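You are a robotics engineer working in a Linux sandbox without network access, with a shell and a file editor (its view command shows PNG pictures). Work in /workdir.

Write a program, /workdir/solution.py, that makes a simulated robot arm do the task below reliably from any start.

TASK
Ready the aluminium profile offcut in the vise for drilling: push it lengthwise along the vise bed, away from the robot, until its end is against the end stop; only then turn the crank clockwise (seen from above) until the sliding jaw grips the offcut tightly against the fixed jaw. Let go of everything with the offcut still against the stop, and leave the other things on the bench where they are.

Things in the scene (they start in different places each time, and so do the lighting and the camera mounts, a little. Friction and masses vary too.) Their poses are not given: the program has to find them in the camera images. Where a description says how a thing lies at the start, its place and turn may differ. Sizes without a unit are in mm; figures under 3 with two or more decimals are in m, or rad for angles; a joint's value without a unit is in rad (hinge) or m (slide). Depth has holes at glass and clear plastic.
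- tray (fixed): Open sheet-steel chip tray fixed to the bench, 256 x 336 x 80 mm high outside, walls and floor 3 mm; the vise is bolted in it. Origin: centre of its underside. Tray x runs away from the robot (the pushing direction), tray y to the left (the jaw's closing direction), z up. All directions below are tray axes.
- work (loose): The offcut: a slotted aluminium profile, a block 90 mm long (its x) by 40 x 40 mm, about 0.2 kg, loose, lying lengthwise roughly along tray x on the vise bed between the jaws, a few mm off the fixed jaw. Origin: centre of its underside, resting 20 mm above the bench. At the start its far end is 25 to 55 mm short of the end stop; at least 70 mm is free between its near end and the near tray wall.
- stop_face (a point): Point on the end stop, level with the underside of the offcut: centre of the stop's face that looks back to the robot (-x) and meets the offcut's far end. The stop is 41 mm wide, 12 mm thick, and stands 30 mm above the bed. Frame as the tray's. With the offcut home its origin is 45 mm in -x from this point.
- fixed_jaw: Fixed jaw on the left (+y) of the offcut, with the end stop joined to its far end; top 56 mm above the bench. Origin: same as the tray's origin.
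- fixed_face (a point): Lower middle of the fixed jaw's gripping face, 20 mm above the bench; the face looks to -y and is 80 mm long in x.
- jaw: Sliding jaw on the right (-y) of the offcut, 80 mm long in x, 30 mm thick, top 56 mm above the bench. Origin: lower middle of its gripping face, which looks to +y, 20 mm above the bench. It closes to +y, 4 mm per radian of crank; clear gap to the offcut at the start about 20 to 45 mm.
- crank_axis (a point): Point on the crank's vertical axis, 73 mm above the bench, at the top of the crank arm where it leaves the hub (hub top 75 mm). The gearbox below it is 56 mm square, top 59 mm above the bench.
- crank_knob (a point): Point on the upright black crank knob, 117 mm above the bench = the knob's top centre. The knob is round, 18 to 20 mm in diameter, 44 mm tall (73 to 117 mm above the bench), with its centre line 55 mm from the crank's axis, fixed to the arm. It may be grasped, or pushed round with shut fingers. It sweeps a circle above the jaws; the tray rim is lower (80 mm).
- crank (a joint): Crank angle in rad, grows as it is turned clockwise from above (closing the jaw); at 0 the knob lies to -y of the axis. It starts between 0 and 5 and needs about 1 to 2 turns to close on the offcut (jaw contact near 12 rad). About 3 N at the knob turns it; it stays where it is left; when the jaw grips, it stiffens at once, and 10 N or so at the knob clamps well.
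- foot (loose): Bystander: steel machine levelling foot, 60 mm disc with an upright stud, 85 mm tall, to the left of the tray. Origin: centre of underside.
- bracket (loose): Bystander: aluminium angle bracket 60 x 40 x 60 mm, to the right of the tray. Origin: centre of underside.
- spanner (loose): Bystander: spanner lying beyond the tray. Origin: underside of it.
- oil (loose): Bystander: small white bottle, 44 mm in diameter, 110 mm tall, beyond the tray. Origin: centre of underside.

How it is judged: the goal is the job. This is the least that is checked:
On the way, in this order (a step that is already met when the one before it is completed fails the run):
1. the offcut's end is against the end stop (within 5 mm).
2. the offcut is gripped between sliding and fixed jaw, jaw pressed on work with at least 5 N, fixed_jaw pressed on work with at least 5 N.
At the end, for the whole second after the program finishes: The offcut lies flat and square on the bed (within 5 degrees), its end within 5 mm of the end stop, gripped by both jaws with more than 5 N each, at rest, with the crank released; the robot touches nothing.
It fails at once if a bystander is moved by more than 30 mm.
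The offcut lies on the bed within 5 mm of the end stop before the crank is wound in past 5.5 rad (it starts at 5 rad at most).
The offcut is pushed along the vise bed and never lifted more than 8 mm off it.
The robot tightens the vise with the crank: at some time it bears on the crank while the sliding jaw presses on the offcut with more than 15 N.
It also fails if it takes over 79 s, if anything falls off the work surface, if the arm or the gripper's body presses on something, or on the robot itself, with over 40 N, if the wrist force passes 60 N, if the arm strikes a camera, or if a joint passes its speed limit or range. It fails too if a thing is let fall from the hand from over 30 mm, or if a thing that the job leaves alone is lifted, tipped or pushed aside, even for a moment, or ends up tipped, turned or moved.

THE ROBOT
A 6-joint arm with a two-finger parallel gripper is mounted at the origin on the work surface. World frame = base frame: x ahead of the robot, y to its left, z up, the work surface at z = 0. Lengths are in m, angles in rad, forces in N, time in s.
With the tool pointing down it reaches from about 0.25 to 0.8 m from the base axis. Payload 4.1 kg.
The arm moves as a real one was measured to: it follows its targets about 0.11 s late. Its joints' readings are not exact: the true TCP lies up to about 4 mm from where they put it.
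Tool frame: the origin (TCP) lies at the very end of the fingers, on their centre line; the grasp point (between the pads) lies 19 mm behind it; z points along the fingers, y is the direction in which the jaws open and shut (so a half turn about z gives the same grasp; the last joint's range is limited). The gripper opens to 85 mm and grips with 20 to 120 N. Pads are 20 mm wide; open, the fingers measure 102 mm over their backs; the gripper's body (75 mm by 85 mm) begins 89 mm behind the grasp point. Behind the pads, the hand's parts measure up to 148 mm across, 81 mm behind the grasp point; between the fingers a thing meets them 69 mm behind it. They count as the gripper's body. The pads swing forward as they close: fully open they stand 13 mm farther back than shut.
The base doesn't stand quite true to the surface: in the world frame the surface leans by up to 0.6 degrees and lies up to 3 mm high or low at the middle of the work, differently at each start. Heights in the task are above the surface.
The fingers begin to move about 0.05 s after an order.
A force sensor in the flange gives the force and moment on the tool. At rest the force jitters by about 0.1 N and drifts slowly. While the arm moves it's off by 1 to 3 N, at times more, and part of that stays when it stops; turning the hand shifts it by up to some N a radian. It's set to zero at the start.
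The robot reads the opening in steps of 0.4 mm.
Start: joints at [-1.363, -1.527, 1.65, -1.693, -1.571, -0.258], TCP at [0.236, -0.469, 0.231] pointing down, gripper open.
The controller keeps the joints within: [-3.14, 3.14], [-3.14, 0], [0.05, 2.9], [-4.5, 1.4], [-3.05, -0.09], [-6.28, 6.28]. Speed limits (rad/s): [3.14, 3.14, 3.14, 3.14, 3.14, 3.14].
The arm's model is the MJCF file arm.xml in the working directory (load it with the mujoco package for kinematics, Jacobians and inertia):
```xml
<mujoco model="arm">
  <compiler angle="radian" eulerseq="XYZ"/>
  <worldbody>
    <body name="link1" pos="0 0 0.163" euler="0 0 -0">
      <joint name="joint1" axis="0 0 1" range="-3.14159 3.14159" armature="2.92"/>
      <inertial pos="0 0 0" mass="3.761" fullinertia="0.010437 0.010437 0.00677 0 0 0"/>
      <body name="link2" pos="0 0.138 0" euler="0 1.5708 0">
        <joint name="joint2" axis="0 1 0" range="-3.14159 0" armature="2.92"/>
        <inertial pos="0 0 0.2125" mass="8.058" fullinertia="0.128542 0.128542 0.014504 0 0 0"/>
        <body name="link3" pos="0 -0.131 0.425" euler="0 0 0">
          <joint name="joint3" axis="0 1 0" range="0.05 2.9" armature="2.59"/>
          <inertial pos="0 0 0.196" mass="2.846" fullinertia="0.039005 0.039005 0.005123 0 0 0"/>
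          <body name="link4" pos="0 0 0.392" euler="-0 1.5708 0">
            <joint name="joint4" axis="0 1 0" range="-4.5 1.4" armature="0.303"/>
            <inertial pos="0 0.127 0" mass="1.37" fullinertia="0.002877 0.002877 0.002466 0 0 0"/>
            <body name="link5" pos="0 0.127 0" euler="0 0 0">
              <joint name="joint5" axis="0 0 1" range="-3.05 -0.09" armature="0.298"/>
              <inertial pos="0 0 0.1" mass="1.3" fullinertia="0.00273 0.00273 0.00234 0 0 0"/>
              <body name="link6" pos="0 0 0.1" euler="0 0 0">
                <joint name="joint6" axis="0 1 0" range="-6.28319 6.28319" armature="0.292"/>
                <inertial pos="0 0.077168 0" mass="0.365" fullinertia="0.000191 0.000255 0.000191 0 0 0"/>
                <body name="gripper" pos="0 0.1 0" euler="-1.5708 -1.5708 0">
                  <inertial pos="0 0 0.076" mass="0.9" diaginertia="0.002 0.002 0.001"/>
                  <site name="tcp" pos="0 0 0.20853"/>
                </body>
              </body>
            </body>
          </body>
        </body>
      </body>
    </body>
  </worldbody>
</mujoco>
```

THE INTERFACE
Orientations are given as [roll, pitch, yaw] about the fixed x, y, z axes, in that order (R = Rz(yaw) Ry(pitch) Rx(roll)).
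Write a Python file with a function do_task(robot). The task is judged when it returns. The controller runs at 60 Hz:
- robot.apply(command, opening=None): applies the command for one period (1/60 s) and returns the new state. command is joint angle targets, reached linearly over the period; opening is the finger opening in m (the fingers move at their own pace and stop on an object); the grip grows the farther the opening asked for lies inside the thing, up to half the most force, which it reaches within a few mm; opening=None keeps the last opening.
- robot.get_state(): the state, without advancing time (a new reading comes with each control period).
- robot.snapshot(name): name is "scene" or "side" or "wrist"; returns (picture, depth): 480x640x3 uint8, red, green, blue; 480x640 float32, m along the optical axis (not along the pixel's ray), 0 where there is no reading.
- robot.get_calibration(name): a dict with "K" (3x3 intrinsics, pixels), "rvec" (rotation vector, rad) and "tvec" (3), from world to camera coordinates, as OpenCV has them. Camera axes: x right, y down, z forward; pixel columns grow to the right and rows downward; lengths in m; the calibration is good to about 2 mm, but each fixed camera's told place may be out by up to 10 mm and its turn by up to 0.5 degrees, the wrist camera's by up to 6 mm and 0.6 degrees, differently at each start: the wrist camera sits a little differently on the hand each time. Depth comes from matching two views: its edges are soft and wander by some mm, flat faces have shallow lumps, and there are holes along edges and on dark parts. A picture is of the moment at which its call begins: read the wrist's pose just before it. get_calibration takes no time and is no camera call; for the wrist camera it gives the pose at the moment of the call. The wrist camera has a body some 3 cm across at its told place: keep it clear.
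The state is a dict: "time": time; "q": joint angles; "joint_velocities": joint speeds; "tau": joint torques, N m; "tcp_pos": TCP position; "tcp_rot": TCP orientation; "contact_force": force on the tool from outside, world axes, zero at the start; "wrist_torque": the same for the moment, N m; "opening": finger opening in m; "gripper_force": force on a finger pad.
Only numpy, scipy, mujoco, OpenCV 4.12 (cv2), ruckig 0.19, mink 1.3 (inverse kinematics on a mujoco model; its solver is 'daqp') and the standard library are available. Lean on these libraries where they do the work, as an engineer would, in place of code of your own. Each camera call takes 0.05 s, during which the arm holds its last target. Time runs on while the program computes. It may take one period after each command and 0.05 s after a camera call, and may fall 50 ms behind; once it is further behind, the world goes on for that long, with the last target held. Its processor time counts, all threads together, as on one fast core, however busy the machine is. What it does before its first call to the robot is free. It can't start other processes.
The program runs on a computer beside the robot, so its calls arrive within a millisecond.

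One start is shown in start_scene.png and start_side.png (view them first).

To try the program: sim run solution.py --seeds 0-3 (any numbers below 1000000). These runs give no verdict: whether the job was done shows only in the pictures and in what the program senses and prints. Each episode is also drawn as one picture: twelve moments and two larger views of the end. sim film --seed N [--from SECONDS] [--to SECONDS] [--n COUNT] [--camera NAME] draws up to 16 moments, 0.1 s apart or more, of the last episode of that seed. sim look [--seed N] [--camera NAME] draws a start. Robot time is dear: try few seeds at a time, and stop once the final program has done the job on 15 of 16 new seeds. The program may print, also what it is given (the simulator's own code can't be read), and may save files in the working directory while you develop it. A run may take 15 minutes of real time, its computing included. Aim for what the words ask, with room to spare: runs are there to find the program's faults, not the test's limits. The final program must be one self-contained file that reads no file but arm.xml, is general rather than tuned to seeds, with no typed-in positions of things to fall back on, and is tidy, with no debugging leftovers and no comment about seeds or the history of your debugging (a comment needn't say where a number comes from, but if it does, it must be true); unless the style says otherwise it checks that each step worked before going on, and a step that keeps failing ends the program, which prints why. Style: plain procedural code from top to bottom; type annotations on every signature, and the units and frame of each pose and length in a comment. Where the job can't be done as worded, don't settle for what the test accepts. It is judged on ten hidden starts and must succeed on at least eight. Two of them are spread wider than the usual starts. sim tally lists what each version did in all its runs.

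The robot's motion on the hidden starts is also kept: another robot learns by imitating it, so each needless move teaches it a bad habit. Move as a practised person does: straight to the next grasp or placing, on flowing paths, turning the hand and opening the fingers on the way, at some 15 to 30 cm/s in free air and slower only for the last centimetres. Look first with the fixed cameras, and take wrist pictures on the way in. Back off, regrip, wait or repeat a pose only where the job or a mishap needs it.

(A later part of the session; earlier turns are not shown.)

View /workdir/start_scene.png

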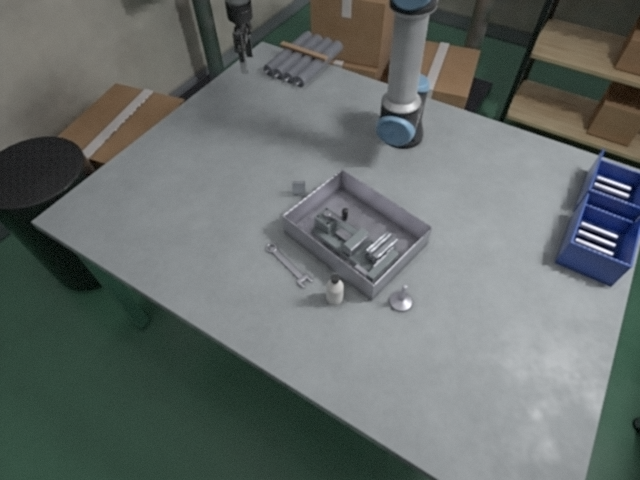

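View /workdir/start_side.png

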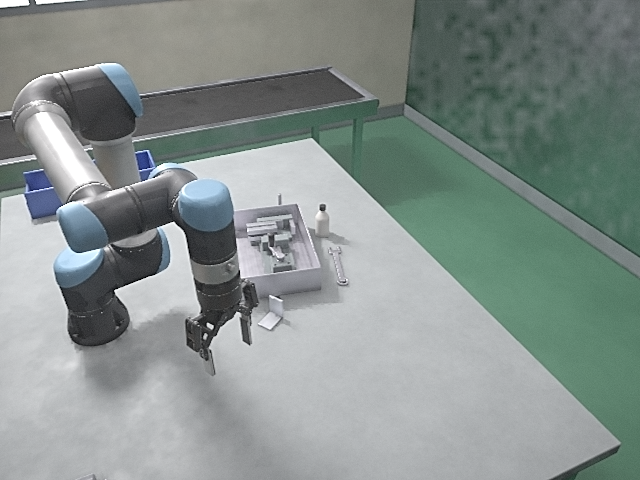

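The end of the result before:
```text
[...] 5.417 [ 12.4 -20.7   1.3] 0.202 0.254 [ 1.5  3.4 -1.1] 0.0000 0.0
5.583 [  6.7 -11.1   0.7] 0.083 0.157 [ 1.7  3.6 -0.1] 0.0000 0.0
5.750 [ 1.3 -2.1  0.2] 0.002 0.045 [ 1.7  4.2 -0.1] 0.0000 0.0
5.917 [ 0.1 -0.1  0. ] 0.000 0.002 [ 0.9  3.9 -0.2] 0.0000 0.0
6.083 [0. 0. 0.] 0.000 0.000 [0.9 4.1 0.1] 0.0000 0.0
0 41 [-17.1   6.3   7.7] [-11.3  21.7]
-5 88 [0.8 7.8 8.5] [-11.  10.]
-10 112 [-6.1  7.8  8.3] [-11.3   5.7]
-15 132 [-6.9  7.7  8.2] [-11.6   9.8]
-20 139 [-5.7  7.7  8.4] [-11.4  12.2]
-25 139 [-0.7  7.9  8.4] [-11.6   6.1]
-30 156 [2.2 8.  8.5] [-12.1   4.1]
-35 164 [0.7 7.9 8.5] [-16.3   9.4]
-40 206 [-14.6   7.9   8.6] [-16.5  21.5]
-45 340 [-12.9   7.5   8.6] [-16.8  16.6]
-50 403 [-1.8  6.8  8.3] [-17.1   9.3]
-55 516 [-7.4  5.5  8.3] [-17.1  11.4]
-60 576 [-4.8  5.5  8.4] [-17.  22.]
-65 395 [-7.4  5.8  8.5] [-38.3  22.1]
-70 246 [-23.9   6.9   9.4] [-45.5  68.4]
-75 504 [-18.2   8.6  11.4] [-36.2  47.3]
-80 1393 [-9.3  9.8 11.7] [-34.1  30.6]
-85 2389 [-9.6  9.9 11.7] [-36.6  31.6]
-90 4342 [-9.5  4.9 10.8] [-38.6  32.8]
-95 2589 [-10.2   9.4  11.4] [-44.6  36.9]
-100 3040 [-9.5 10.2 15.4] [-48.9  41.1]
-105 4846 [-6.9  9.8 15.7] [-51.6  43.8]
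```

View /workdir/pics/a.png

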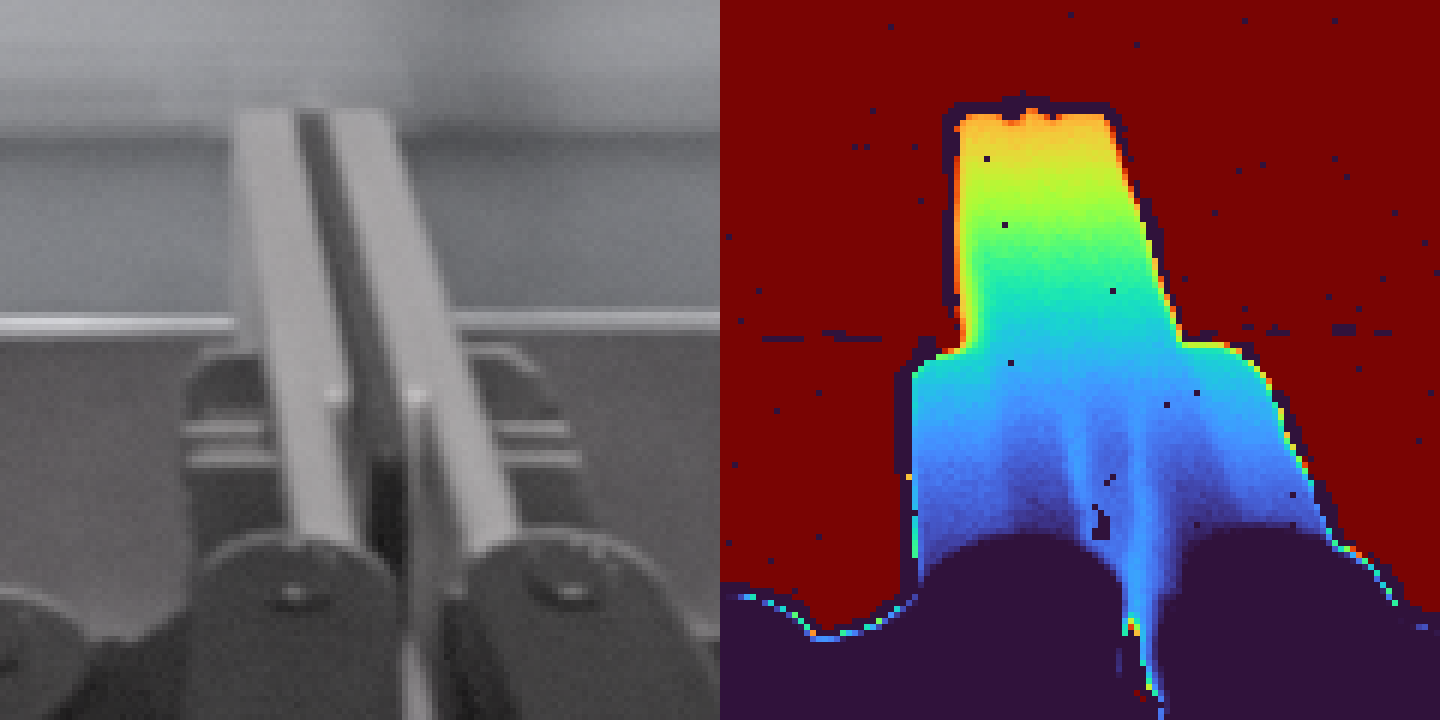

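```bash
cd /workdir; cat > solution.py <<'E'
"""Push the offcut against the vise's end stop, then crank the vise tight.

Both jobs are done with the shut fingers pointing down. A fixed camera finds the tray, a wrist
picture on the way in finds the parts in it, and the wrist force tells when each push is done.

Units: m, rad, s, N. Frames:
  world  the robot's base frame;
  tray   origin at the centre of the tray's underside, x towards the stop, y towards the fixed
         jaw, z up from the bench;
  tool   origin at the fingertips (TCP), z along the fingers, y across the pads.
A pose is a 4x4 matrix that takes points from the frame it is named after to the world.
"""
from dataclasses import dataclass
from typing import Any

import cv2
import mink
import mujoco
import numpy as np
import ruckig
from scipy.interpolate import BPoly
from scipy.optimize import least_squares
from scipy.spatial.transform import Rotation

# Sizes (m, along tray x and y) and heights (m, tray z).
TRAY_INSIDE = np.array([0.250, 0.330])
TRAY_FLOOR = 0.003
RIM_BAND = (0.064, 0.085)               # heights at which little but the tray's walls shows
OFFCUT_SIZE, OFFCUT_TOP = (0.090, 0.040), 0.060
STOP_SIZE, STOP_TOP = (0.012, 0.041), 0.050
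GEARBOX_SIZE, GEARBOX_TOP = (0.056, 0.056), 0.059
KNOB_SIZE, KNOB_TOP = (0.017, 0.017), 0.117     # a square of about the round knob's area
CRANK_RADIUS = 0.055                    # m, crank axis to knob axis
FINGER_EDGE = 0.010                     # m, tool x of the fingers' leading edge

# Crank angles (rad, clockwise from above, 0 with the knob to tray -y).
CRANK_START_MIDDLE = 2.5                # the crank starts within half a turn of this
CRANK_GRIP = 12.0                       # the jaw grips near here
GRIP_SLACK = 1.0                        # how far from there a real grip may be
KNOB_LEAD = 0.33                        # knob ahead of the fingers that push it
ENTRY_LEAD = 0.65                       # knob ahead of the fingers as they come down

# Fingertip path (m, tray frame).
LOOK_POINT = np.array([-0.060, 0.0, 0.190])     # the whole tray is in the wrist camera's view
TRAVEL_HEIGHT = 0.155                   # clear of the knob
PUSH_HEIGHT = 0.033                     # above the bed, below the offcut's middle
CRANK_HEIGHT = 0.092                    # above the rim and the crank's arm
CIRCLE_RADIUS = 0.058                   # puts the fingers on the knob's tangent, behind it
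HOME_TOLERANCE = 0.004                  # m, largest gap seen between the offcut and the stop

# Speeds (m/s), acceleration (m/s^2) and jerk (m/s^3) along the path.
FREE_SPEED, LOOK_SPEED, DESCENT_SPEED = 0.30, 0.20, 0.10
PUSH_SPEED, CRANK_SPEED = 0.06, 0.16
SEAT_SPEED, TIGHTEN_SPEED = 0.012, 0.020
ACCELERATION, JERK = 0.8, 10.0

# Forces (N) against the fingers' motion.
SEAT_FORCE, TIGHTEN_FORCE, BUMP_FORCE = 7.0, 13.0, 20.0

PERIOD = 1 / 60                         # s
CELL = 0.001                            # m, cell of the tray's height map
ATTEMPTS = 3
AHEAD, LEFT, UP = np.eye(3)             # unit vectors of the tray frame

KINEMATICS = mink.Configuration(mujoco.MjModel.from_xml_path("arm.xml"))
TCP_TASK = mink.FrameTask("tcp", "site", position_cost=1.0, orientation_cost=1.0)


class StepFailed(Exception):
    """A step did not work; the message says why."""


@dataclass
class Arm:
    """The robot and the motion last asked of it."""
    robot: Any
    joints: np.ndarray                  # rad, joint targets
    position: np.ndarray                # m, world, TCP target
    yaw: float                          # rad, world, direction of tool x
    heading: np.ndarray                 # world, unit direction of travel
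    speed: float                        # m/s along the heading
    force_zero: np.ndarray              # N, world, recent reading with nothing touched


# ---------------------------------------------------------------- frames

def make_pose(rotation: Rotation, origin: np.ndarray) -> np.ndarray:
    """Pose of a frame with the given rotation and origin (m, world)."""
    pose = np.eye(4)
    pose[:3, :3], pose[:3, 3] = rotation.as_matrix(), origin
    return pose


def to_world(pose: np.ndarray, points: np.ndarray) -> np.ndarray:
    """Points (m) from the pose's frame to the world."""
    return points @ pose[:3, :3].T + pose[:3, 3]


def to_local(pose: np.ndarray, points: np.ndarray) -> np.ndarray:
    """Points (m) from the world to the pose's frame."""
    return (points - pose[:3, 3]) @ pose[:3, :3]


def unit(vector: np.ndarray) -> np.ndarray:
    """The vector scaled to length 1."""
    return vector / np.linalg.norm(vector)


def nearest_turn(angle: float, guess: float) -> float:
    """The angle (rad) shifted by whole turns to lie nearest the guess (rad)."""
    return guess + (angle - guess + np.pi) % (2 * np.pi) - np.pi


# ---------------------------------------------------------------- seeing

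def take_cloud(robot: Any, camera: str) -> np.ndarray:
    """Take a depth picture and return its points (m, world)."""
    calibration = robot.get_calibration(camera)
    _, depth = robot.snapshot(camera)
    k = calibration["K"]
    rows, cols = np.nonzero(depth)
    z = depth[rows, cols]
    seen = np.column_stack([(cols - k[0, 2]) / k[0, 0] * z, (rows - k[1, 2]) / k[1, 1] * z, z])
    return (seen - calibration["tvec"]) @ Rotation.from_rotvec(calibration["rvec"]).as_matrix()


def fit_level(points: np.ndarray, tolerances: tuple[float, ...]) -> np.ndarray:
    """Plane z = a x + b y + c (m, the points' frame) of the lowest large surface: (a, b, c)."""
    if len(points) < 200:
        raise StepFailed("too little of the bench or the tray's floor is in view")
    terms = np.column_stack([points[:, :2], np.ones(len(points))])
    plane = np.array([0.0, 0.0, np.percentile(points[:, 2], 35)])
    for tolerance in tolerances:
        near = np.abs(terms @ plane - points[:, 2]) < tolerance
        plane = np.linalg.lstsq(terms[near], points[near, 2], rcond=None)[0]
    return plane


def match_rim(cloud: np.ndarray) -> tuple[float, np.ndarray]:
    """Search a fixed camera's cloud (m, world) for the rim: (share of it seen, tray pose)."""
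    cell, cells = 0.005, 200            # m; the map covers the bench ahead of the robot
    corner = np.array([0.0, -0.5])      # m, world
    cloud = cloud[np.all((cloud[:, :2] > corner) & (cloud[:, :2] < corner + cell * cells), axis=1)]
    bench = fit_level(cloud[np.abs(cloud[:, 2]) < 0.05][::10], (0.015, 0.008, 0.005))
    heights = cloud[:, 2] - cloud[:, :2] @ bench[:2] - bench[2]
    rim = cloud[(heights > RIM_BAND[0]) & (heights < RIM_BAND[1])]
    index = ((rim[:, :2] - corner) / cell).astype(int)
    occupied = np.zeros((cells, cells), np.float32)
    occupied[index[:, 1], index[:, 0]] = 1.0
    occupied = cv2.dilate(occupied, np.ones((3, 3), np.uint8))

    best_share, best_pose = 0.0, np.eye(4)
    for degrees in range(-75, 76, 3):
        outline = np.zeros((91, 91), np.float32)
        corners = cv2.boxPoints(((45, 45), tuple(TRAY_INSIDE / cell), degrees))
        cv2.polylines(outline, [np.round(corners).astype(np.int32)], True, 1.0, 2)
        shares = cv2.filter2D(occupied, -1, outline / outline.sum(), borderType=cv2.BORDER_CONSTANT)
        _, share, _, peak = cv2.minMaxLoc(shares)
        if share > best_share:
            centre = np.append(corner + (np.array(peak) + 0.5) * cell, 0.0)
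            best_share = share
            best_pose = make_pose(Rotation.from_euler("z", degrees, degrees=True), centre)
    return best_share, best_pose


def locate_tray(robot: Any) -> np.ndarray:
    """Rough pose of the tray, from the first fixed camera that sees it."""
    for camera in ("scene", "side") * ATTEMPTS:
        share, tray = match_rim(take_cloud(robot, camera))
        if share > 0.5:
            return tray
    raise StepFailed("neither fixed camera shows the tray")


def camera_error(cloud: np.ndarray, tool: np.ndarray) -> np.ndarray:
    """How far (m, world) a wrist cloud is off, judged by where it shows the shut fingertips."""
    near = cloud[np.abs(cloud[:, 2] - tool[2, 3] - 0.008) < 0.020]
    near = to_local(tool, near)
    fingers = near[np.all(np.abs(near[:, :2]) < 0.025, axis=1)]
    if len(fingers) < 100:
        raise StepFailed("the wrist camera does not show the fingertips")
    edge_x = np.percentile(fingers[:, 0], 75)
    edge = fingers[fingers[:, 0] > edge_x - 0.002]
    middle_y = np.mean(np.percentile(edge[:, 1], [2, 98]))
    tip_z = np.percentile(edge[:, 2], 99)
    return tool[:3, :3] @ np.array([edge_x - FINGER_EDGE, middle_y, tip_z])


def outside_walls(points: np.ndarray) -> np.ndarray:
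    """Distance (m) of points (m, tray frame) from the walls' inner faces, negative inside."""
    half = TRAY_INSIDE / 2
    return np.maximum(np.abs(points[:, 0]) - half[0], np.abs(points[:, 1]) - half[1])


def refine_tray(cloud: np.ndarray, tray: np.ndarray) -> np.ndarray:
    """Improve the tray's pose by fitting its floor and walls to a wrist cloud (m, world)."""
    points = to_local(tray, cloud[::23])
    floor = points[(outside_walls(points) < -0.015) & (points[:, 2] < 0.018)]
    slope_x, slope_y, level = fit_level(floor, (0.005, 0.003, 0.002))
    tray = tray @ make_pose(Rotation.from_rotvec([slope_y, -slope_x, 0.0]), (level - TRAY_FLOOR) * UP)

    points = to_local(tray, cloud[::23])
    walls = points[(points[:, 2] > RIM_BAND[0]) & (points[:, 2] < RIM_BAND[1])
                   & (np.abs(outside_walls(points)) < 0.035)]
    if len(walls) < 80:
        raise StepFailed("the wrist camera does not show the tray's walls")

    def shifted(shift: np.ndarray) -> np.ndarray:
        """Pose in the tray frame for a shift of (x in m, y in m, yaw in rad)."""
        return make_pose(Rotation.from_rotvec(shift[2] * UP), np.append(shift[:2], 0.0))

    def misfit(shift: np.ndarray) -> np.ndarray:
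        """Distance (m) of each wall point from the walls of the shifted tray."""
        return outside_walls(to_local(shifted(shift), walls))

    fit = least_squares(misfit, np.zeros(3), loss="soft_l1", f_scale=0.001, ftol=1e-4)
    if np.median(np.abs(fit.fun)) > 0.003:
        raise StepFailed("the walls in the wrist picture do not fit the tray")
    return tray @ shifted(fit.x)


def survey(robot: Any, tray: np.ndarray) -> tuple[np.ndarray, np.ndarray]:
    """Take a wrist picture: (better tray pose, map of heights inside the tray).

    The map holds tray z (m), 0 where unseen; its rows run along tray x, its columns along y.
    """
    state = robot.get_state()
    tool = make_pose(Rotation.from_euler("xyz", state["tcp_rot"]), state["tcp_pos"])
    cloud = take_cloud(robot, "wrist")
    cloud -= camera_error(cloud, tool)
    tray = refine_tray(cloud, tray)

    points = to_local(tray, cloud)
    points = points[(outside_walls(points) < -0.006) & (points[:, 2] < KNOB_TOP + 0.010)]
    index = ((points[:, :2] + TRAY_INSIDE / 2) / CELL).astype(int)
    heights = np.zeros(np.round(TRAY_INSIDE / CELL).astype(int))
    np.maximum.at(heights, (index[:, 0], index[:, 1]), points[:, 2])
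    return tray, cv2.morphologyEx(heights, cv2.MORPH_CLOSE, np.ones((3, 3), np.uint8))


def find_top(heights: np.ndarray, size: tuple[float, float], top: float, name: str) -> np.ndarray:
    """Centre (m, tray frame, z = 0) of the free-standing flat top of this size and height (m)."""
    on_top = np.exp(-((heights - top) / 0.003) ** 2).astype(np.float32)
    margin = 4                          # cells of border that should not be at this height
    outline = np.ones(np.round(np.array(size) / CELL).astype(int), np.float32)
    template = np.pad(outline, margin, constant_values=-0.5) / outline.size
    padded = np.pad(on_top, margin)
    scores = cv2.matchTemplate(padded, template, cv2.TM_CCORR)
    if scores.max() < 0.4:
        raise StepFailed(f"the wrist camera does not show the {name}")
    best = np.argwhere(scores > 0.98 * scores.max())
    return np.append(np.median(best, axis=0) * CELL + (np.array(size) - TRAY_INSIDE) / 2, 0.0)


def find_offcut(heights: np.ndarray) -> tuple[np.ndarray, float]:
    """(Middle of the offcut's near end in m, tray frame, z = 0; its gap to the stop in m)."""
    offcut = find_top(heights, OFFCUT_SIZE, OFFCUT_TOP, "offcut")
    stop = find_top(heights, STOP_SIZE, STOP_TOP, "end stop")
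    if abs(stop[1] - offcut[1]) > OFFCUT_SIZE[1] / 2:
        raise StepFailed("the offcut is not in line with the end stop")
    gap = stop[0] - offcut[0] - (STOP_SIZE[0] + OFFCUT_SIZE[0]) / 2
    return offcut - OFFCUT_SIZE[0] / 2 * AHEAD, gap


def find_crank(heights: np.ndarray, guess: float) -> tuple[np.ndarray, float]:
    """(Crank axis in m, tray frame, z = 0; crank angle in rad, within half a turn of the guess)."""
    knob = find_top(heights, KNOB_SIZE, KNOB_TOP, "crank's knob")
    rows, cols = np.indices(heights.shape) * CELL - TRAY_INSIDE[:, None, None] / 2
    near_knob = np.hypot(rows - knob[0], cols - knob[1]) < CRANK_RADIUS + GEARBOX_SIZE[0] * 0.75
    # The crank lies over the gearbox, so it counts as part of the gearbox's top.
    axis = find_top(np.minimum(heights, GEARBOX_TOP) * near_knob, GEARBOX_SIZE, GEARBOX_TOP, "gearbox")
    reach = knob - axis
    if abs(np.linalg.norm(reach) - CRANK_RADIUS) > 0.005:
        raise StepFailed("the knob is not a crank's length from the gearbox")
    return axis, nearest_turn(np.arctan2(-reach[0], -reach[1]), guess)
E
cat > dev/p1.py <<'E'
import os,sys,time;os.chdir('/workdir');sys.path.insert(0,'.')
import pickle,glob,numpy as np,solution as S,cv2
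cv2.setNumThreads(1)
np.set_printoptions(precision=1,suppress=True,linewidth=170)
class R:
    def __init__(s,x):s.x=x
    def get_state(s):return s.x[2]
    def get_calibration(s,n):return s.x[1]
    def snapshot(s,n):return s.x[0]
om=cv2.matchTemplate;sc=[]
def mt(*a):
    r=om(*a);sc.append(round(float(r.max()),2));return r
cv2.matchTemplate=mt
for f in sorted(glob.glob('data/w_*.pkl')):
    d=pickle.load(open(f,'rb'))
    for n in ['side','scene']:
        t=time.time();sh,tr=S.match_rim(S.take_cloud(R(d[n]),n));print(n,round(sh,2),tr[:3,3]*1000,round(np.degrees(np.arctan2(tr[1,0],tr[0,0]))),round(time.time()-t,3))
    for w in d['w']:
        sc.clear()
        try:
            t=time.time();T,h=S.survey(R(w),tr);t1=time.time()-t
            e,g=S.find_offcut(h);a,k=S.find_crank(h,2.5)
            print('  ',T[:3,3]*1000,'%.1f'%np.degrees(np.arctan2(T[1,0],T[0,0])),'end',e[:2]*1000,'gap %.1f stop %.1f'%(g*1000,(e[0]+g+.09)*1000),'axis',a[:2]*1000,'%.2f'%k,sc,'t %.3f %.3f'%(t1,time.time()-t))
        except S.StepFailed as e:print('  ',e,sc)
E
OMP_NUM_THREADS=1 OPENBLAS_NUM_THREADS=1 python dev/p1.py
```

```text
side 0.84 [542.5 -37.5   0. ] -3 0.209
scene 0.98 [537.5 -42.5   0. ] 0 0.144
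   [535.5 -39.5  -5.6] -2.3 end [-49.  94.] gap 48.0 stop 89.0 axis [ 29. -85.] 1.51 [0.72, 0.84, 0.64, 0.89] t 0.034 0.046
   [534.7 -38.2  -5.7] -2.3 end [-50.  94.] gap 49.0 stop 89.0 axis [ 29. -84.] 1.50 [0.69, 0.81, 0.6, 0.89] t 0.035 0.044
   [534.1 -38.1  -6.4] -2.3 end [-49.  94.] gap 48.0 stop 89.0 axis [ 29. -84.] 1.50 [0.68, 0.79, 0.62, 0.89] t 0.033 0.042
   [533.4 -37.9  -6.7] -2.3 end [-49.  94.] gap 48.0 stop 89.0 axis [ 29. -84.] 1.49 [0.67, 0.81, 0.64, 0.89] t 0.035 0.043
   the wrist camera does not show the crank's knob [0.72, 0.82, 0.02]
side 0.99 [592.5 122.5   0. ] 9 0.146
scene 0.79 [592.5 117.5   0. ] 12 0.145
   [589.9 119.7  -0.5] 9.4 end [-43.5  94. ] gap 43.0 stop 89.5 axis [ 29.5 -84. ] 2.42 [0.72, 0.79, 0.65, 0.91] t 0.032 0.040
   [589.2 121.4  -1.1] 9.4 end [-44.  94.] gap 43.0 stop 89.0 axis [ 29. -84.] 2.45 [0.69, 0.86, 0.67, 0.89] t 0.038 0.046
   [588.8 121.5  -1. ] 9.4 end [-44.  94.] gap 43.0 stop 89.0 axis [ 29.5 -83.5] 2.43 [0.68, 0.83, 0.65, 0.89] t 0.035 0.044
   [588.5 121.7  -1.8] 9.4 end [-44.  94.] gap 43.0 stop 89.0 axis [ 29. -83.] 2.43 [0.67, 0.84, 0.68, 0.91] t 0.037 0.048
   [590.5 121.6  -1.2] 9.4 end [-44.5  94. ] gap 44.0 stop 89.5 axis [ 30. -84.] 2.43 [0.75, 0.8, 0.64, 0.89] t 0.041 0.050
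side 0.93 [592.5  62.5   0. ] 0 0.152
scene 0.91 [592.5  57.5   0. ] 0 0.157
   [598.7  58.3   1.1] 1.0 end [-35.  96.] gap 34.5 stop 89.5 axis [ 30. -84.] 3.11 [0.72, 0.82, 0.68, 0.91] t 0.047 0.057
   [597.7  59.3   0.3] 1.1 end [-35.5  95.5] gap 35.5 stop 90.0 axis [ 30.  -83.5] 3.11 [0.69, 0.85, 0.66, 0.89] t 0.042 0.052
   [597.1  59.    0.1] 1.1 end [-35.   95.5] gap 35.0 stop 90.0 axis [ 30. -84.] 3.13 [0.66, 0.83, 0.67, 0.9] t 0.038 0.048
   [596.6  59.5   1.6] 1.1 end [-35.  95.] gap 35.0 stop 90.0 axis [ 31. -84.] 3.10 [0.65, 0.83, 0.73, 0.85] t 0.042 0.052
   [599.2  59.8   1.1] 1.1 end [-35.5  95.5] gap 35.5 stop 90.0 axis [ 30.  -84.5] 3.12 [0.73, 0.81, 0.7, 0.9] t 0.042 0.052
side 0.46 [ 482.5 -117.5    0. ] -18 0.144
scene 1.0 [ 422.5 -107.5    0. ] -18 0.153
   [ 429.5 -117.7   -4.7] -18.0 end [-37.   95.5] gap 36.0 stop 89.0 axis [ 30.5 -84.5] 4.45 [0.71, 0.85, 0.68, 0.89] t 0.033 0.044
   [ 428.4 -117.    -5.7] -18.0 end [-37.  96.] gap 36.5 stop 89.5 axis [ 31. -84.] 4.45 [0.68, 0.81, 0.67, 0.89] t 0.040 0.050
   [ 427.8 -116.5   -4.6] -18.1 end [-37.  96.] gap 37.0 stop 90.0 axis [ 31. -84.] 4.44 [0.67, 0.82, 0.71, 0.9] t 0.038 0.048
   the wrist camera does not show the crank's knob [0.65, 0.81, 0.02]
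   [ 430.3 -116.4   -4.9] -18.0 end [-37.  96.] gap 36.0 stop 89.0 axis [ 31. -85.] 4.44 [0.72, 0.81, 0.72, 0.9] t 0.037 0.046
side 0.38 [532.5  57.5   0. ] -15 0.153
scene 0.98 [432.5  72.5   0. ] -9 0.163
   [432.9  81.5  -2.7] -12.0 end [-51.   94.5] gap 50.0 stop 89.0 axis [ 30.5 -86. ] 4.38 [0.7, 0.82, 0.7, 0.9] t 0.044 0.056
   [430.8  81.9  -3.5] -11.9 end [-51.   94.5] gap 50.5 stop 89.5 axis [ 30.5 -84. ] 4.39 [0.65, 0.8, 0.69, 0.9] t 0.046 0.058
   [430.   81.9  -2.6] -11.8 end [-50.  95.] gap 50.0 stop 90.0 axis [ 31. -84.] 4.39 [0.66, 0.83, 0.68, 0.9] t 0.047 0.060
   [428.4  82.6  -3.1] -11.9 end [-50.  94.] gap 50.0 stop 90.0 axis [ 31. -85.] 4.38 [0.63, 0.78, 0.64, 0.9] t 0.050 0.062
   [432.7  82.9  -1.9] -11.9 end [-50.5  94.5] gap 50.5 stop 90.0 axis [ 31. -85.] 4.41 [0.7, 0.78, 0.69, 0.91] t 0.051 0.063
side 0.51 [547.5  27.5   0. ] -18 0.146
scene 1.0 [552.5  22.5   0. ] -18 0.146
   [555.6  22.6   1.9] -17.8 end [-37.  94.] gap 36.0 stop 89.0 axis [ 30. -84.] 3.32 [0.73, 0.85, 0.7, 0.89] t 0.040 0.050
   [555.   23.6   1.1] -17.8 end [-37.  94.] gap 36.0 stop 89.0 axis [ 30. -83.] 3.33 [0.69, 0.78, 0.64, 0.89] t 0.042 0.053
   [554.5  23.7   0.3] -17.8 end [-37.  94.] gap 36.0 stop 89.0 axis [ 30. -83.] 3.33 [0.68, 0.81, 0.7, 0.89] t 0.038 0.048
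   [554.4  24.4   1.3] -17.8 end [-36.  94.] gap 35.0 stop 89.0 axis [ 30. -84.] 3.32 [0.68, 0.85, 0.69, 0.84] t 0.034 0.044
   [556.2  23.3   0.2] -17.7 end [-36.5  94.5] gap 35.5 stop 89.0 axis [ 30. -84.] 3.34 [0.72, 0.81, 0.69, 0.89] t 0.032 0.041
```

```bash
cd /workdir; sed -i 's/if share > 0.5:/if share > 0.65:/; s/np.array(\[-0.060, 0.0, 0.190\])/np.array([-0.045, 0.0, 0.190])/' solution.py; cat >> solution.py <<'E'


# ---------------------------------------------------------------- moving

def command(arm: Arm, position: np.ndarray, yaw: float) -> dict:
    """Send the shut fingers, pointing down, to a position (m, world) and yaw (rad) for a period."""
    rotation = mink.SO3.from_rpy_radians(np.pi, 0.0, yaw)
    TCP_TASK.set_target(mink.SE3.from_rotation_and_translation(rotation, position))
    KINEMATICS.update(arm.joints)
    for _ in range(2):
        step = mink.solve_ik(KINEMATICS, [TCP_TASK], 1.0, "daqp", damping=1e-6)
        KINEMATICS.integrate_inplace(step, 1.0)
    arm.joints, arm.position, arm.yaw = KINEMATICS.q.copy(), position, yaw
    return arm.robot.apply(arm.joints, opening=0.0)


def hold(arm: Arm, seconds: float) -> None:
    """Keep the present target for a time (s)."""
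    arm.speed = 0.0
    for _ in range(round(seconds / PERIOD)):
        command(arm, arm.position, arm.yaw)


def speed_profile(length: float, start: float, top: float, end: float) -> np.ndarray:
    """Distance (m) covered after each period along a path, given its speeds (m/s)."""
    request, profile = ruckig.InputParameter(1), ruckig.Trajectory(1)
    request.current_position, request.current_velocity = [0.0], [start]
    request.target_position, request.target_velocity = [length], [end]
    request.max_velocity = [max(start, top, end)]
    request.max_acceleration, request.max_jerk = [ACCELERATION], [JERK]
    ruckig.Ruckig(1).calculate(request, profile)
    times = np.linspace(0.0, profile.duration, max(round(profile.duration / PERIOD), 1) + 1)
    return np.array([profile.at_time(time)[0][0] for time in times[1:]])


def follow(arm: Arm, tray: np.ndarray, path: np.ndarray, top_speed: float, end_speed: float,
           stop_force: float) -> bool:
    """Run along a path (m, tray frame), turning the hand square to the tray; speeds in m/s.

    Stops short and returns True if the force against the motion passes stop_force (N).
    """
    path = to_world(tray, path)
    lengths = np.append(0.0, np.cumsum(np.linalg.norm(np.diff(path, axis=0), axis=1)))
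    distances = speed_profile(lengths[-1], arm.speed, top_speed, end_speed)
    positions = np.column_stack([np.interp(distances, lengths, column) for column in path.T])
    shares = np.linspace(0.0, 1.0, len(positions) + 1)[1:]
    turn = np.arctan2(tray[1, 0], tray[0, 0]) - arm.yaw
    yaws = arm.yaw + turn * shares ** 2 * (3 - 2 * shares)

    for position, yaw in zip(positions, yaws):
        arm.heading = unit(position - arm.position)
        state = command(arm, position, yaw)
        if (arm.force_zero - state["contact_force"]) @ arm.heading > stop_force:
            # The target runs ahead of the arm; taking it back stops the force from rising.
            arm.speed = 0.0
            command(arm, state["tcp_pos"], yaw)
            return True
    arm.speed = end_speed
    return False


def glide(arm: Arm, tray: np.ndarray, controls: list[np.ndarray], top_speed: float,
          end_speed: float) -> None:
    """Fly on through free air along a Bezier curve (control points in m, tray frame; m/s)."""
    here = to_local(tray, arm.position)
    onward = to_local(tray, arm.position + arm.heading * arm.speed * 0.15)
    curve = BPoly(np.array([here, onward, *controls])[:, None], [0.0, 1.0])
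    if follow(arm, tray, curve(np.linspace(0.0, 1.0, 200)), top_speed, end_speed, BUMP_FORCE):
        bumped = to_local(tray, arm.position)
        back = bumped - 0.010 * arm.heading @ tray[:3, :3]
        follow(arm, tray, np.array([bumped, back]), PUSH_SPEED, 0.0, np.inf)
        raise StepFailed("the hand bumped into something")


def zero_force(arm: Arm) -> None:
    """Take the present force reading as the one for no contact."""
    arm.force_zero = arm.robot.get_state()["contact_force"]


def fingertips(arm: Arm, tray: np.ndarray) -> np.ndarray:
    """Measured position of the fingertips (m, tray frame)."""
    return to_local(tray, arm.robot.get_state()["tcp_pos"])


def circle(axis: np.ndarray, angle: float | np.ndarray, height: float = CRANK_HEIGHT) -> np.ndarray:
    """Point(s) (m, tray frame) of the fingers' circle about the axis at crank angle(s) (rad)."""
    outward = -np.multiply.outer(np.sin(angle), AHEAD) - np.multiply.outer(np.cos(angle), LEFT)
    return axis + CIRCLE_RADIUS * outward + height * UP


def circle_angle(axis: np.ndarray, point: np.ndarray, guess: float) -> float:
    """Crank angle (rad) of a point about the axis (m, tray frame), nearest the guess (rad)."""
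    return nearest_turn(np.arctan2(axis[0] - point[0], axis[1] - point[1]), guess)


# ---------------------------------------------------------------- the job

def look(arm: Arm, tray: np.ndarray, crank_guess: float
         ) -> tuple[np.ndarray, np.ndarray, float, np.ndarray, float]:
    """Survey the vise from the look point, stopping there only if the first picture is unclear.

    Returns the tray pose and the results of find_offcut and find_crank (crank_guess in rad).
    """
    for attempt in range(1, ATTEMPTS + 1):
        try:
            tray, heights = survey(arm.robot, tray)
            return tray, *find_offcut(heights), *find_crank(heights, crank_guess)
        except StepFailed:
            if attempt == ATTEMPTS:
                raise
            glide(arm, tray, [LOOK_POINT + 0.015 * attempt * UP], DESCENT_SPEED, 0.0)
            hold(arm, 0.2)


def push_offcut(arm: Arm, tray: np.ndarray, near_end: np.ndarray, gap: float) -> None:
    """Come down behind the offcut's near end (m, tray frame) and push it the gap (m) home."""
    touch = near_end - FINGER_EDGE * AHEAD + PUSH_HEIGHT * UP
    home = touch + gap * AHEAD
    corner = touch - 0.020 * AHEAD
    glide(arm, tray, [corner + 0.140 * UP, corner + 0.070 * UP, corner + 0.025 * UP],
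          LOOK_SPEED, DESCENT_SPEED)
    glide(arm, tray, [corner, corner + 0.012 * AHEAD], DESCENT_SPEED, PUSH_SPEED)
    zero_force(arm)

    nearly = home - 0.004 * AHEAD
    stopped = (follow(arm, tray, np.array([to_local(tray, arm.position), nearly]),
                      PUSH_SPEED, SEAT_SPEED, BUMP_FORCE)
               or follow(arm, tray, np.array([nearly, home + 0.010 * AHEAD]),
                         SEAT_SPEED, 0.0, SEAT_FORCE))
    short = (home - fingertips(arm, tray))[0]
    if not stopped:
        raise StepFailed("the push never met the end stop")
    if short > 0.006:
        raise StepFailed(f"the push stuck {short * 1000:.0f} mm short of the end stop")


def leave_offcut(arm: Arm, tray: np.ndarray, goal: np.ndarray, end_speed: float) -> None:
    """Draw back from the offcut, rise, and head for a goal (m, tray frame); speed in m/s."""
    here = to_local(tray, arm.position)
    above = np.array([here[0] - 0.015, here[1], goal[2] - 0.020])
    onward = unit((goal - above) * (AHEAD + LEFT))
    glide(arm, tray, [here - 0.025 * AHEAD, above, goal - 0.040 * onward, goal], FREE_SPEED, end_speed)


def turn_crank(arm: Arm, tray: np.ndarray, axis: np.ndarray, angle: float) -> tuple[bool, float]:
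    """Come down behind the knob and push it round the axis (m, tray frame) from an angle (rad).

    Returns whether the crank stiffened, and the crank angle (rad) that the fingers reached.
    """
    entry = angle - ENTRY_LEAD
    glide(arm, tray, [circle(axis, entry - 0.1, TRAVEL_HEIGHT + 0.010),
                      circle(axis, entry - 0.1, TRAVEL_HEIGHT - 0.010),
                      circle(axis, entry, KNOB_TOP + 0.005)], LOOK_SPEED, DESCENT_SPEED)
    glide(arm, tray, [circle(axis, entry + 0.05), circle(axis, entry + 0.2)], DESCENT_SPEED, PUSH_SPEED)
    zero_force(arm)

    # Meet the knob gently, wind briskly, and feel for the grip slowly. Angles are the knob's.
    start = entry + 0.2 + KNOB_LEAD
    stages = [(angle + 0.15, PUSH_SPEED, PUSH_SPEED, BUMP_FORCE),
              (CRANK_GRIP - 0.3, CRANK_SPEED, TIGHTEN_SPEED, BUMP_FORCE),
              (CRANK_GRIP + GRIP_SLACK, TIGHTEN_SPEED, 0.0, TIGHTEN_FORCE)]
    for end, top_speed, end_speed, force in stages:
        if end < start + 0.2:
            continue
        angles = np.linspace(start, end, 600) - KNOB_LEAD
        path = circle(axis, angles)
        stiff = follow(arm, tray, path, top_speed, end_speed, force)
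        if stiff:
            break
        start = end
    return stiff, circle_angle(axis, fingertips(arm, tray), end) + KNOB_LEAD
E
```

```bash
cd /workdir; python - <<'E'
s=open('solution.py').read()
s=s[:s.index('def find_offcut')]+'''def find_offcut(heights: np.ndarray) -> tuple[np.ndarray, float, float]:
    """(Offcut's centre in m, tray frame, z = 0; its gaps in m to the stop and the sliding jaw)."""
    offcut = find_top(heights, OFFCUT_SIZE, OFFCUT_TOP, "offcut")
    stop = find_top(heights, STOP_SIZE, STOP_TOP, "end stop")
    jaw = find_top(heights * (MAP_Y < offcut[1]), JAW_SIZE, JAW_TOP, "sliding jaw")
    if abs(stop[1] - offcut[1]) > OFFCUT_SIZE[1] / 2:
        raise StepFailed("the offcut is not in line with the end stop")
    stop_gap = stop[0] - offcut[0] - (STOP_SIZE[0] + OFFCUT_SIZE[0]) / 2
    jaw_gap = offcut[1] - jaw[1] - (OFFCUT_SIZE[1] + JAW_SIZE[1]) / 2
    return offcut, stop_gap, jaw_gap


def find_crank(heights: np.ndarray, jaw_gap: float) -> tuple[np.ndarray, float]:
    """(Crank axis in m, tray frame, z = 0; crank angle in rad). The jaw's gap (m) counts the turns."""
    knob = find_top(heights, KNOB_SIZE, KNOB_TOP, "crank's knob")
    near_knob = np.hypot(MAP_X - knob[0], MAP_Y - knob[1]) < CRANK_RADIUS + GEARBOX_SIZE[0] * 0.75
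    # The crank lies over the gearbox, so it counts as part of the gearbox's top.
    levelled = np.minimum(heights, GEARBOX_TOP) * near_knob
    axis = find_top(levelled, GEARBOX_SIZE, GEARBOX_TOP, "gearbox")
    reach = knob - axis
    if abs(np.linalg.norm(reach) - CRANK_RADIUS) > 0.005:
        raise StepFailed("the knob is not a crank's length from the gearbox")
    return axis, nearest_turn(np.arctan2(-reach[0], -reach[1]), CRANK_GRIP - jaw_gap / JAW_LEAD)


def view_vise(robot: Any, tray: np.ndarray) -> Vise:
    """Find everything in one wrist picture, given a rough tray pose."""
    tray, heights = survey(robot, tray)
    offcut, stop_gap, jaw_gap = find_offcut(heights)
    return Vise(tray, offcut, stop_gap, jaw_gap, *find_crank(heights, jaw_gap))


'''+s[s.index('# ---------------------------------------------------------------- moving'):s.index('def circle_angle')]+'''def crank_entry(vise: Vise, height: float) -> np.ndarray:
    """Point (m, tray frame) at a height (m) over the place where the fingers go behind the knob."""
    return circle(vise.axis, vise.angle - ENTRY_LEAD, height)


def lift_clear(arm: Arm, tray: np.ndarray) -> None:
    """Draw back from whatever was being pushed and rise above the knob's height."""
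    backward = -arm.heading @ tray[:3, :3]
    back = to_local(tray, arm.position) + 0.012 * backward * (AHEAD + LEFT)
    glide(arm, tray, [back, np.append(back[:2], max(TRAVEL_HEIGHT, back[2] + 0.010))], FREE_SPEED, 0.0)


# ---------------------------------------------------------------- the job

def look_again(arm: Arm, tray: np.ndarray) -> Vise:
    """After a mishap: get clear, go to the look point and view the vise from rest."""
    hold(arm, 0.1)
    lift_clear(arm, tray)
    glide(arm, tray, [LOOK_POINT], FREE_SPEED, 0.0)
    for _ in range(ATTEMPTS - 1):
        hold(arm, 0.2)
        try:
            return view_vise(arm.robot, tray)
        except StepFailed as failure:
            print(f"Looking again: {failure}.")
    return view_vise(arm.robot, tray)


def fly_in(arm: Arm, tray: np.ndarray) -> Vise:
    """Fly in over the tray, shutting the fingers on the way, and view the vise in passing."""
    glide(arm, tray, [LOOK_POINT - 0.100 * LEFT + 0.020 * UP, LOOK_POINT], FREE_SPEED, LOOK_SPEED)
    try:
        return view_vise(arm.robot, tray)
    except StepFailed as failure:
        print(f"Looking again: {failure}.")
        return look_again(arm, tray)


def push_offcut(arm: Arm, vise: Vise) -> None:
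    """Come down behind the offcut and push it along the bed until the stop is felt."""
    tray = vise.tray
    touch = vise.offcut - (OFFCUT_SIZE[0] / 2 + FINGER_EDGE) * AHEAD + PUSH_HEIGHT * UP
    corner = touch - 0.020 * AHEAD
    glide(arm, tray, [corner + 0.140 * UP, corner + 0.070 * UP, corner + 0.025 * UP],
          FREE_SPEED, DESCENT_SPEED)
    glide(arm, tray, [corner, corner + 0.012 * AHEAD], DESCENT_SPEED, PUSH_SPEED)
    zero_force(arm)

    home = touch + vise.stop_gap * AHEAD
    nearly = home - 0.003 * AHEAD
    if follow(arm, tray, np.array([corner + 0.012 * AHEAD, nearly]), PUSH_SPEED, SEAT_SPEED, BUMP_FORCE):
        raise StepFailed("the offcut stuck before the end stop")
    if not follow(arm, tray, np.array([nearly, home + 0.010 * AHEAD]), SEAT_SPEED, 0.0, SEAT_FORCE):
        raise StepFailed("the push never met the end stop")


def leave_offcut(arm: Arm, vise: Vise) -> None:
    """Draw back from the offcut, rise, and get under way towards the crank."""
    here = to_local(vise.tray, arm.position)
    above = np.append(here[:2] - [0.015, 0.0], TRAVEL_HEIGHT)
    onward = crank_entry(vise, TRAVEL_HEIGHT) - above
    glide(arm, vise.tray, [here - 0.025 * AHEAD, above - 0.030 * UP, above + 0.15 * onward,
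                           above + 0.40 * onward], FREE_SPEED, LOOK_SPEED)


def seat_offcut(arm: Arm, vise: Vise) -> Vise:
    """Push the offcut home, and check on the way to the crank that it lies there."""
    for _ in range(ATTEMPTS):
        try:
            push_offcut(arm, vise)
            leave_offcut(arm, vise)
            _, heights = survey(arm.robot, vise.tray)
            _, stop_gap, _ = find_offcut(heights)
            if stop_gap > GAP_TOLERANCE:
                raise StepFailed(f"the offcut lies {stop_gap * 1000:.0f} mm short of the end stop")
            return vise
        except StepFailed as failure:
            print(f"Seating the offcut: {failure}.")
            vise = look_again(arm, vise.tray)
            if vise.stop_gap < GAP_TOLERANCE / 2:
                return vise
    raise StepFailed("the offcut could not be pushed against the end stop")


def turn_crank(arm: Arm, vise: Vise) -> None:
    """Come down behind the knob and push it round clockwise until the crank stiffens."""
    tray, axis = vise.tray, vise.axis
    entry = vise.angle - ENTRY_LEAD
    glide(arm, tray, [crank_entry(vise, TRAVEL_HEIGHT + 0.005), crank_entry(vise, TRAVEL_HEIGHT - 0.010),
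                      crank_entry(vise, KNOB_TOP + 0.003)], LOOK_SPEED, DESCENT_SPEED)
    glide(arm, tray, [circle(axis, entry), circle(axis, entry + 0.2)], DESCENT_SPEED, PUSH_SPEED)
    zero_force(arm)

    # Meet the knob gently, wind briskly, then feel for the grip. Angles (rad) are the knob's.
    start = entry + 0.2 + KNOB_LEAD
    winding_end = CRANK_GRIP - 0.3
    for end, top_speed, end_speed in ((min(vise.angle + 0.1, winding_end), PUSH_SPEED, PUSH_SPEED),
                                      (winding_end, CRANK_SPEED, TIGHTEN_SPEED)):
        if end > start + 0.15:
            arc = circle(axis, np.linspace(start, end, 600) - KNOB_LEAD)
            if follow(arm, tray, arc, top_speed, end_speed, BUMP_FORCE):
                raise StepFailed("the crank stiffened too soon")
            start = end
    arc = circle(axis, np.linspace(start, CRANK_GRIP + GRIP_SLACK, 100) - KNOB_LEAD)
    if not follow(arm, tray, arc, TIGHTEN_SPEED, 0.0, TIGHTEN_FORCE):
        raise StepFailed("the crank never stiffened")


def clamp_offcut(arm: Arm, vise: Vise) -> None:
    """Crank the vise tight, let go, and check that the jaw is on the offcut and that is home."""
    for _ in range(ATTEMPTS):
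        try:
            turn_crank(arm, vise)
            lift_clear(arm, vise.tray)
            _, heights = survey(arm.robot, vise.tray)
            _, stop_gap, jaw_gap = find_offcut(heights)
            if max(stop_gap, jaw_gap) > GAP_TOLERANCE:
                raise StepFailed(f"the offcut is {stop_gap * 1000:.0f} mm from the end stop and "
                                 f"{jaw_gap * 1000:.0f} mm from the sliding jaw")
            return
        except StepFailed as failure:
            print(f"Clamping the offcut: {failure}.")
            vise = look_again(arm, vise.tray)
            if vise.stop_gap > GAP_TOLERANCE:
                raise StepFailed("the offcut has left the end stop") from failure
    raise StepFailed("the vise could not be tightened on the offcut")


def do_task(robot: Any) -> None:
    """Find the vise, push the offcut against the stop, and clamp it."""
    state = robot.get_state()
    arm = Arm(robot, joints=state["q"], position=state["tcp_pos"], yaw=state["tcp_rot"][2],
              heading=UP, speed=0.0, force_zero=state["contact_force"])
    try:
        tray = locate_tray(robot)
        vise = fly_in(arm, tray)
        vise = seat_offcut(arm, vise)
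        clamp_offcut(arm, vise)
        print("Done: the offcut is clamped against the end stop.")
    except StepFailed as failure:
        print(f"Giving up: {failure}.")
    hold(arm, 0.15)
'''
a=s.index('def fingertips');b=s.index('def circle(');s=s[:a]+s[b:]
s=s.replace('''GEARBOX_SIZE, GEARBOX_TOP =''','''JAW_SIZE, JAW_TOP = (0.080, 0.030), 0.056
GEARBOX_SIZE, GEARBOX_TOP =''')
s=s.replace('''CRANK_START_MIDDLE = 2.5                # the crank starts within half a turn of this
''','')
s=s.replace('''FINGER_EDGE =''','''JAW_LEAD = 0.004                        # m of jaw travel per rad of crank
FINGER_EDGE =''',1)
s=s.replace('HOME_TOLERANCE = 0.004                  # m, largest gap seen between the offcut and the stop','GAP_TOLERANCE = 0.004                   # m, largest gap in a picture that still counts as shut')
s=s.replace('''ATTEMPTS = 3
''','''MAP_SHAPE = np.round(TRAY_INSIDE / CELL).astype(int)
MAP_X, MAP_Y = np.indices(MAP_SHAPE) * CELL - TRAY_INSIDE[:, None, None] / 2    # m, tray frame
ATTEMPTS = 3
''')
s=s.replace('np.zeros(np.round(TRAY_INSIDE / CELL).astype(int))','np.zeros(MAP_SHAPE)')
s=s.replace('''# ---------------------------------------------------------------- frames''','''@dataclass
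class Vise:
    """What one wrist picture showed."""
    tray: np.ndarray                    # pose of the tray
    offcut: np.ndarray                  # m, tray frame, offcut's centre at z = 0
    stop_gap: float                     # m, from the offcut's far end to the stop
    jaw_gap: float                      # m, from the sliding jaw to the offcut
    axis: np.ndarray                    # m, tray frame, crank's axis at z = 0
    angle: float                        # rad, crank angle


# ---------------------------------------------------------------- frames''')
open('solution.py','w').write(s)
E
cat > dev/wrap_tail.py <<'E'

import pickle as _pk, time as _tm, sys as _sys
_do=do_task
class _W:
    def __init__(s,r):s.r=r;s.log=[];s.snaps=[];s.ev=[]
    def apply(s,q,opening=None):
        st=s.r.apply(q,opening=opening);s.log.append((len(s.ev),st));return st
    def get_state(s):return s.r.get_state()
    def get_calibration(s,n):return s.r.get_calibration(n)
    def snapshot(s,n):
        st=s.r.get_state();c=s.r.get_calibration(n);o=s.r.snapshot(n);s.snaps.append((n,(o,c,st)));return o
_f=follow;_v=view_vise;_fo=find_offcut
def follow(arm,tray,path,*a):
    arm.robot.ev.append((tray,path,a));r=_f(arm,tray,path,*a);return r
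def view_vise(r,t):
    v=_v(r,t);r.vise=v;print('tray',np.round(v.tray[:3,3],3),'yaw %.0f'%np.degrees(np.arctan2(v.tray[1,0],v.tray[0,0])),'axis',v.axis,'angle %.2f'%v.angle);return v
def find_offcut(h):
    o=_fo(h);print('  offcut',np.round(o[0][:2]*1000,1),'stop gap %.1f jaw gap %.1f'%(o[1]*1000,o[2]*1000));return o
def do_task(robot):
    w=_W(robot);w.vise=None
    try:_do(w)
    finally:
        n='/workdir/data/r_%d.pkl'%int(_tm.time()*1000);print(n)
        _pk.dump(dict(log=w.log,snaps=w.snaps,ev=w.ev,vise=w.vise and dict(vars(w.vise))),open(n,'wb'))
E
cat > dev/run.sh <<'E'
cd /workdir; cat solution.py dev/wrap_tail.py $2 > dev/logged.py; sim run dev/logged.py --seeds $1
E
sh dev/run.sh 0
```

```text
seed 0: ran (13.12 s, 0.12 s of it while the program computed)
  peaks (forces smoothed over 0.04 s; joint_speed as a share of its limit): {'wrist_N': 12.76, 'joint_speed': 0.22}
  printed:
      offcut [ 9.5 95.5] stop gap 35.0 jaw gap 31.5
    tray [0.598 0.059 0.   ] yaw 1 axis [ 0.03   -0.0835  0.    ] angle 3.11
      offcut [45. 97.] stop gap -0.5 jaw gap 32.0
      offcut [ 44. 100.] stop gap 0.0 jaw gap 1.0
    Done: the offcut is clamped against the end stop.
    /workdir/data/r_1799214062182.pkl
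seed 0 drawn, picture: /workdir/pics/film_13_0.png
1 run
```

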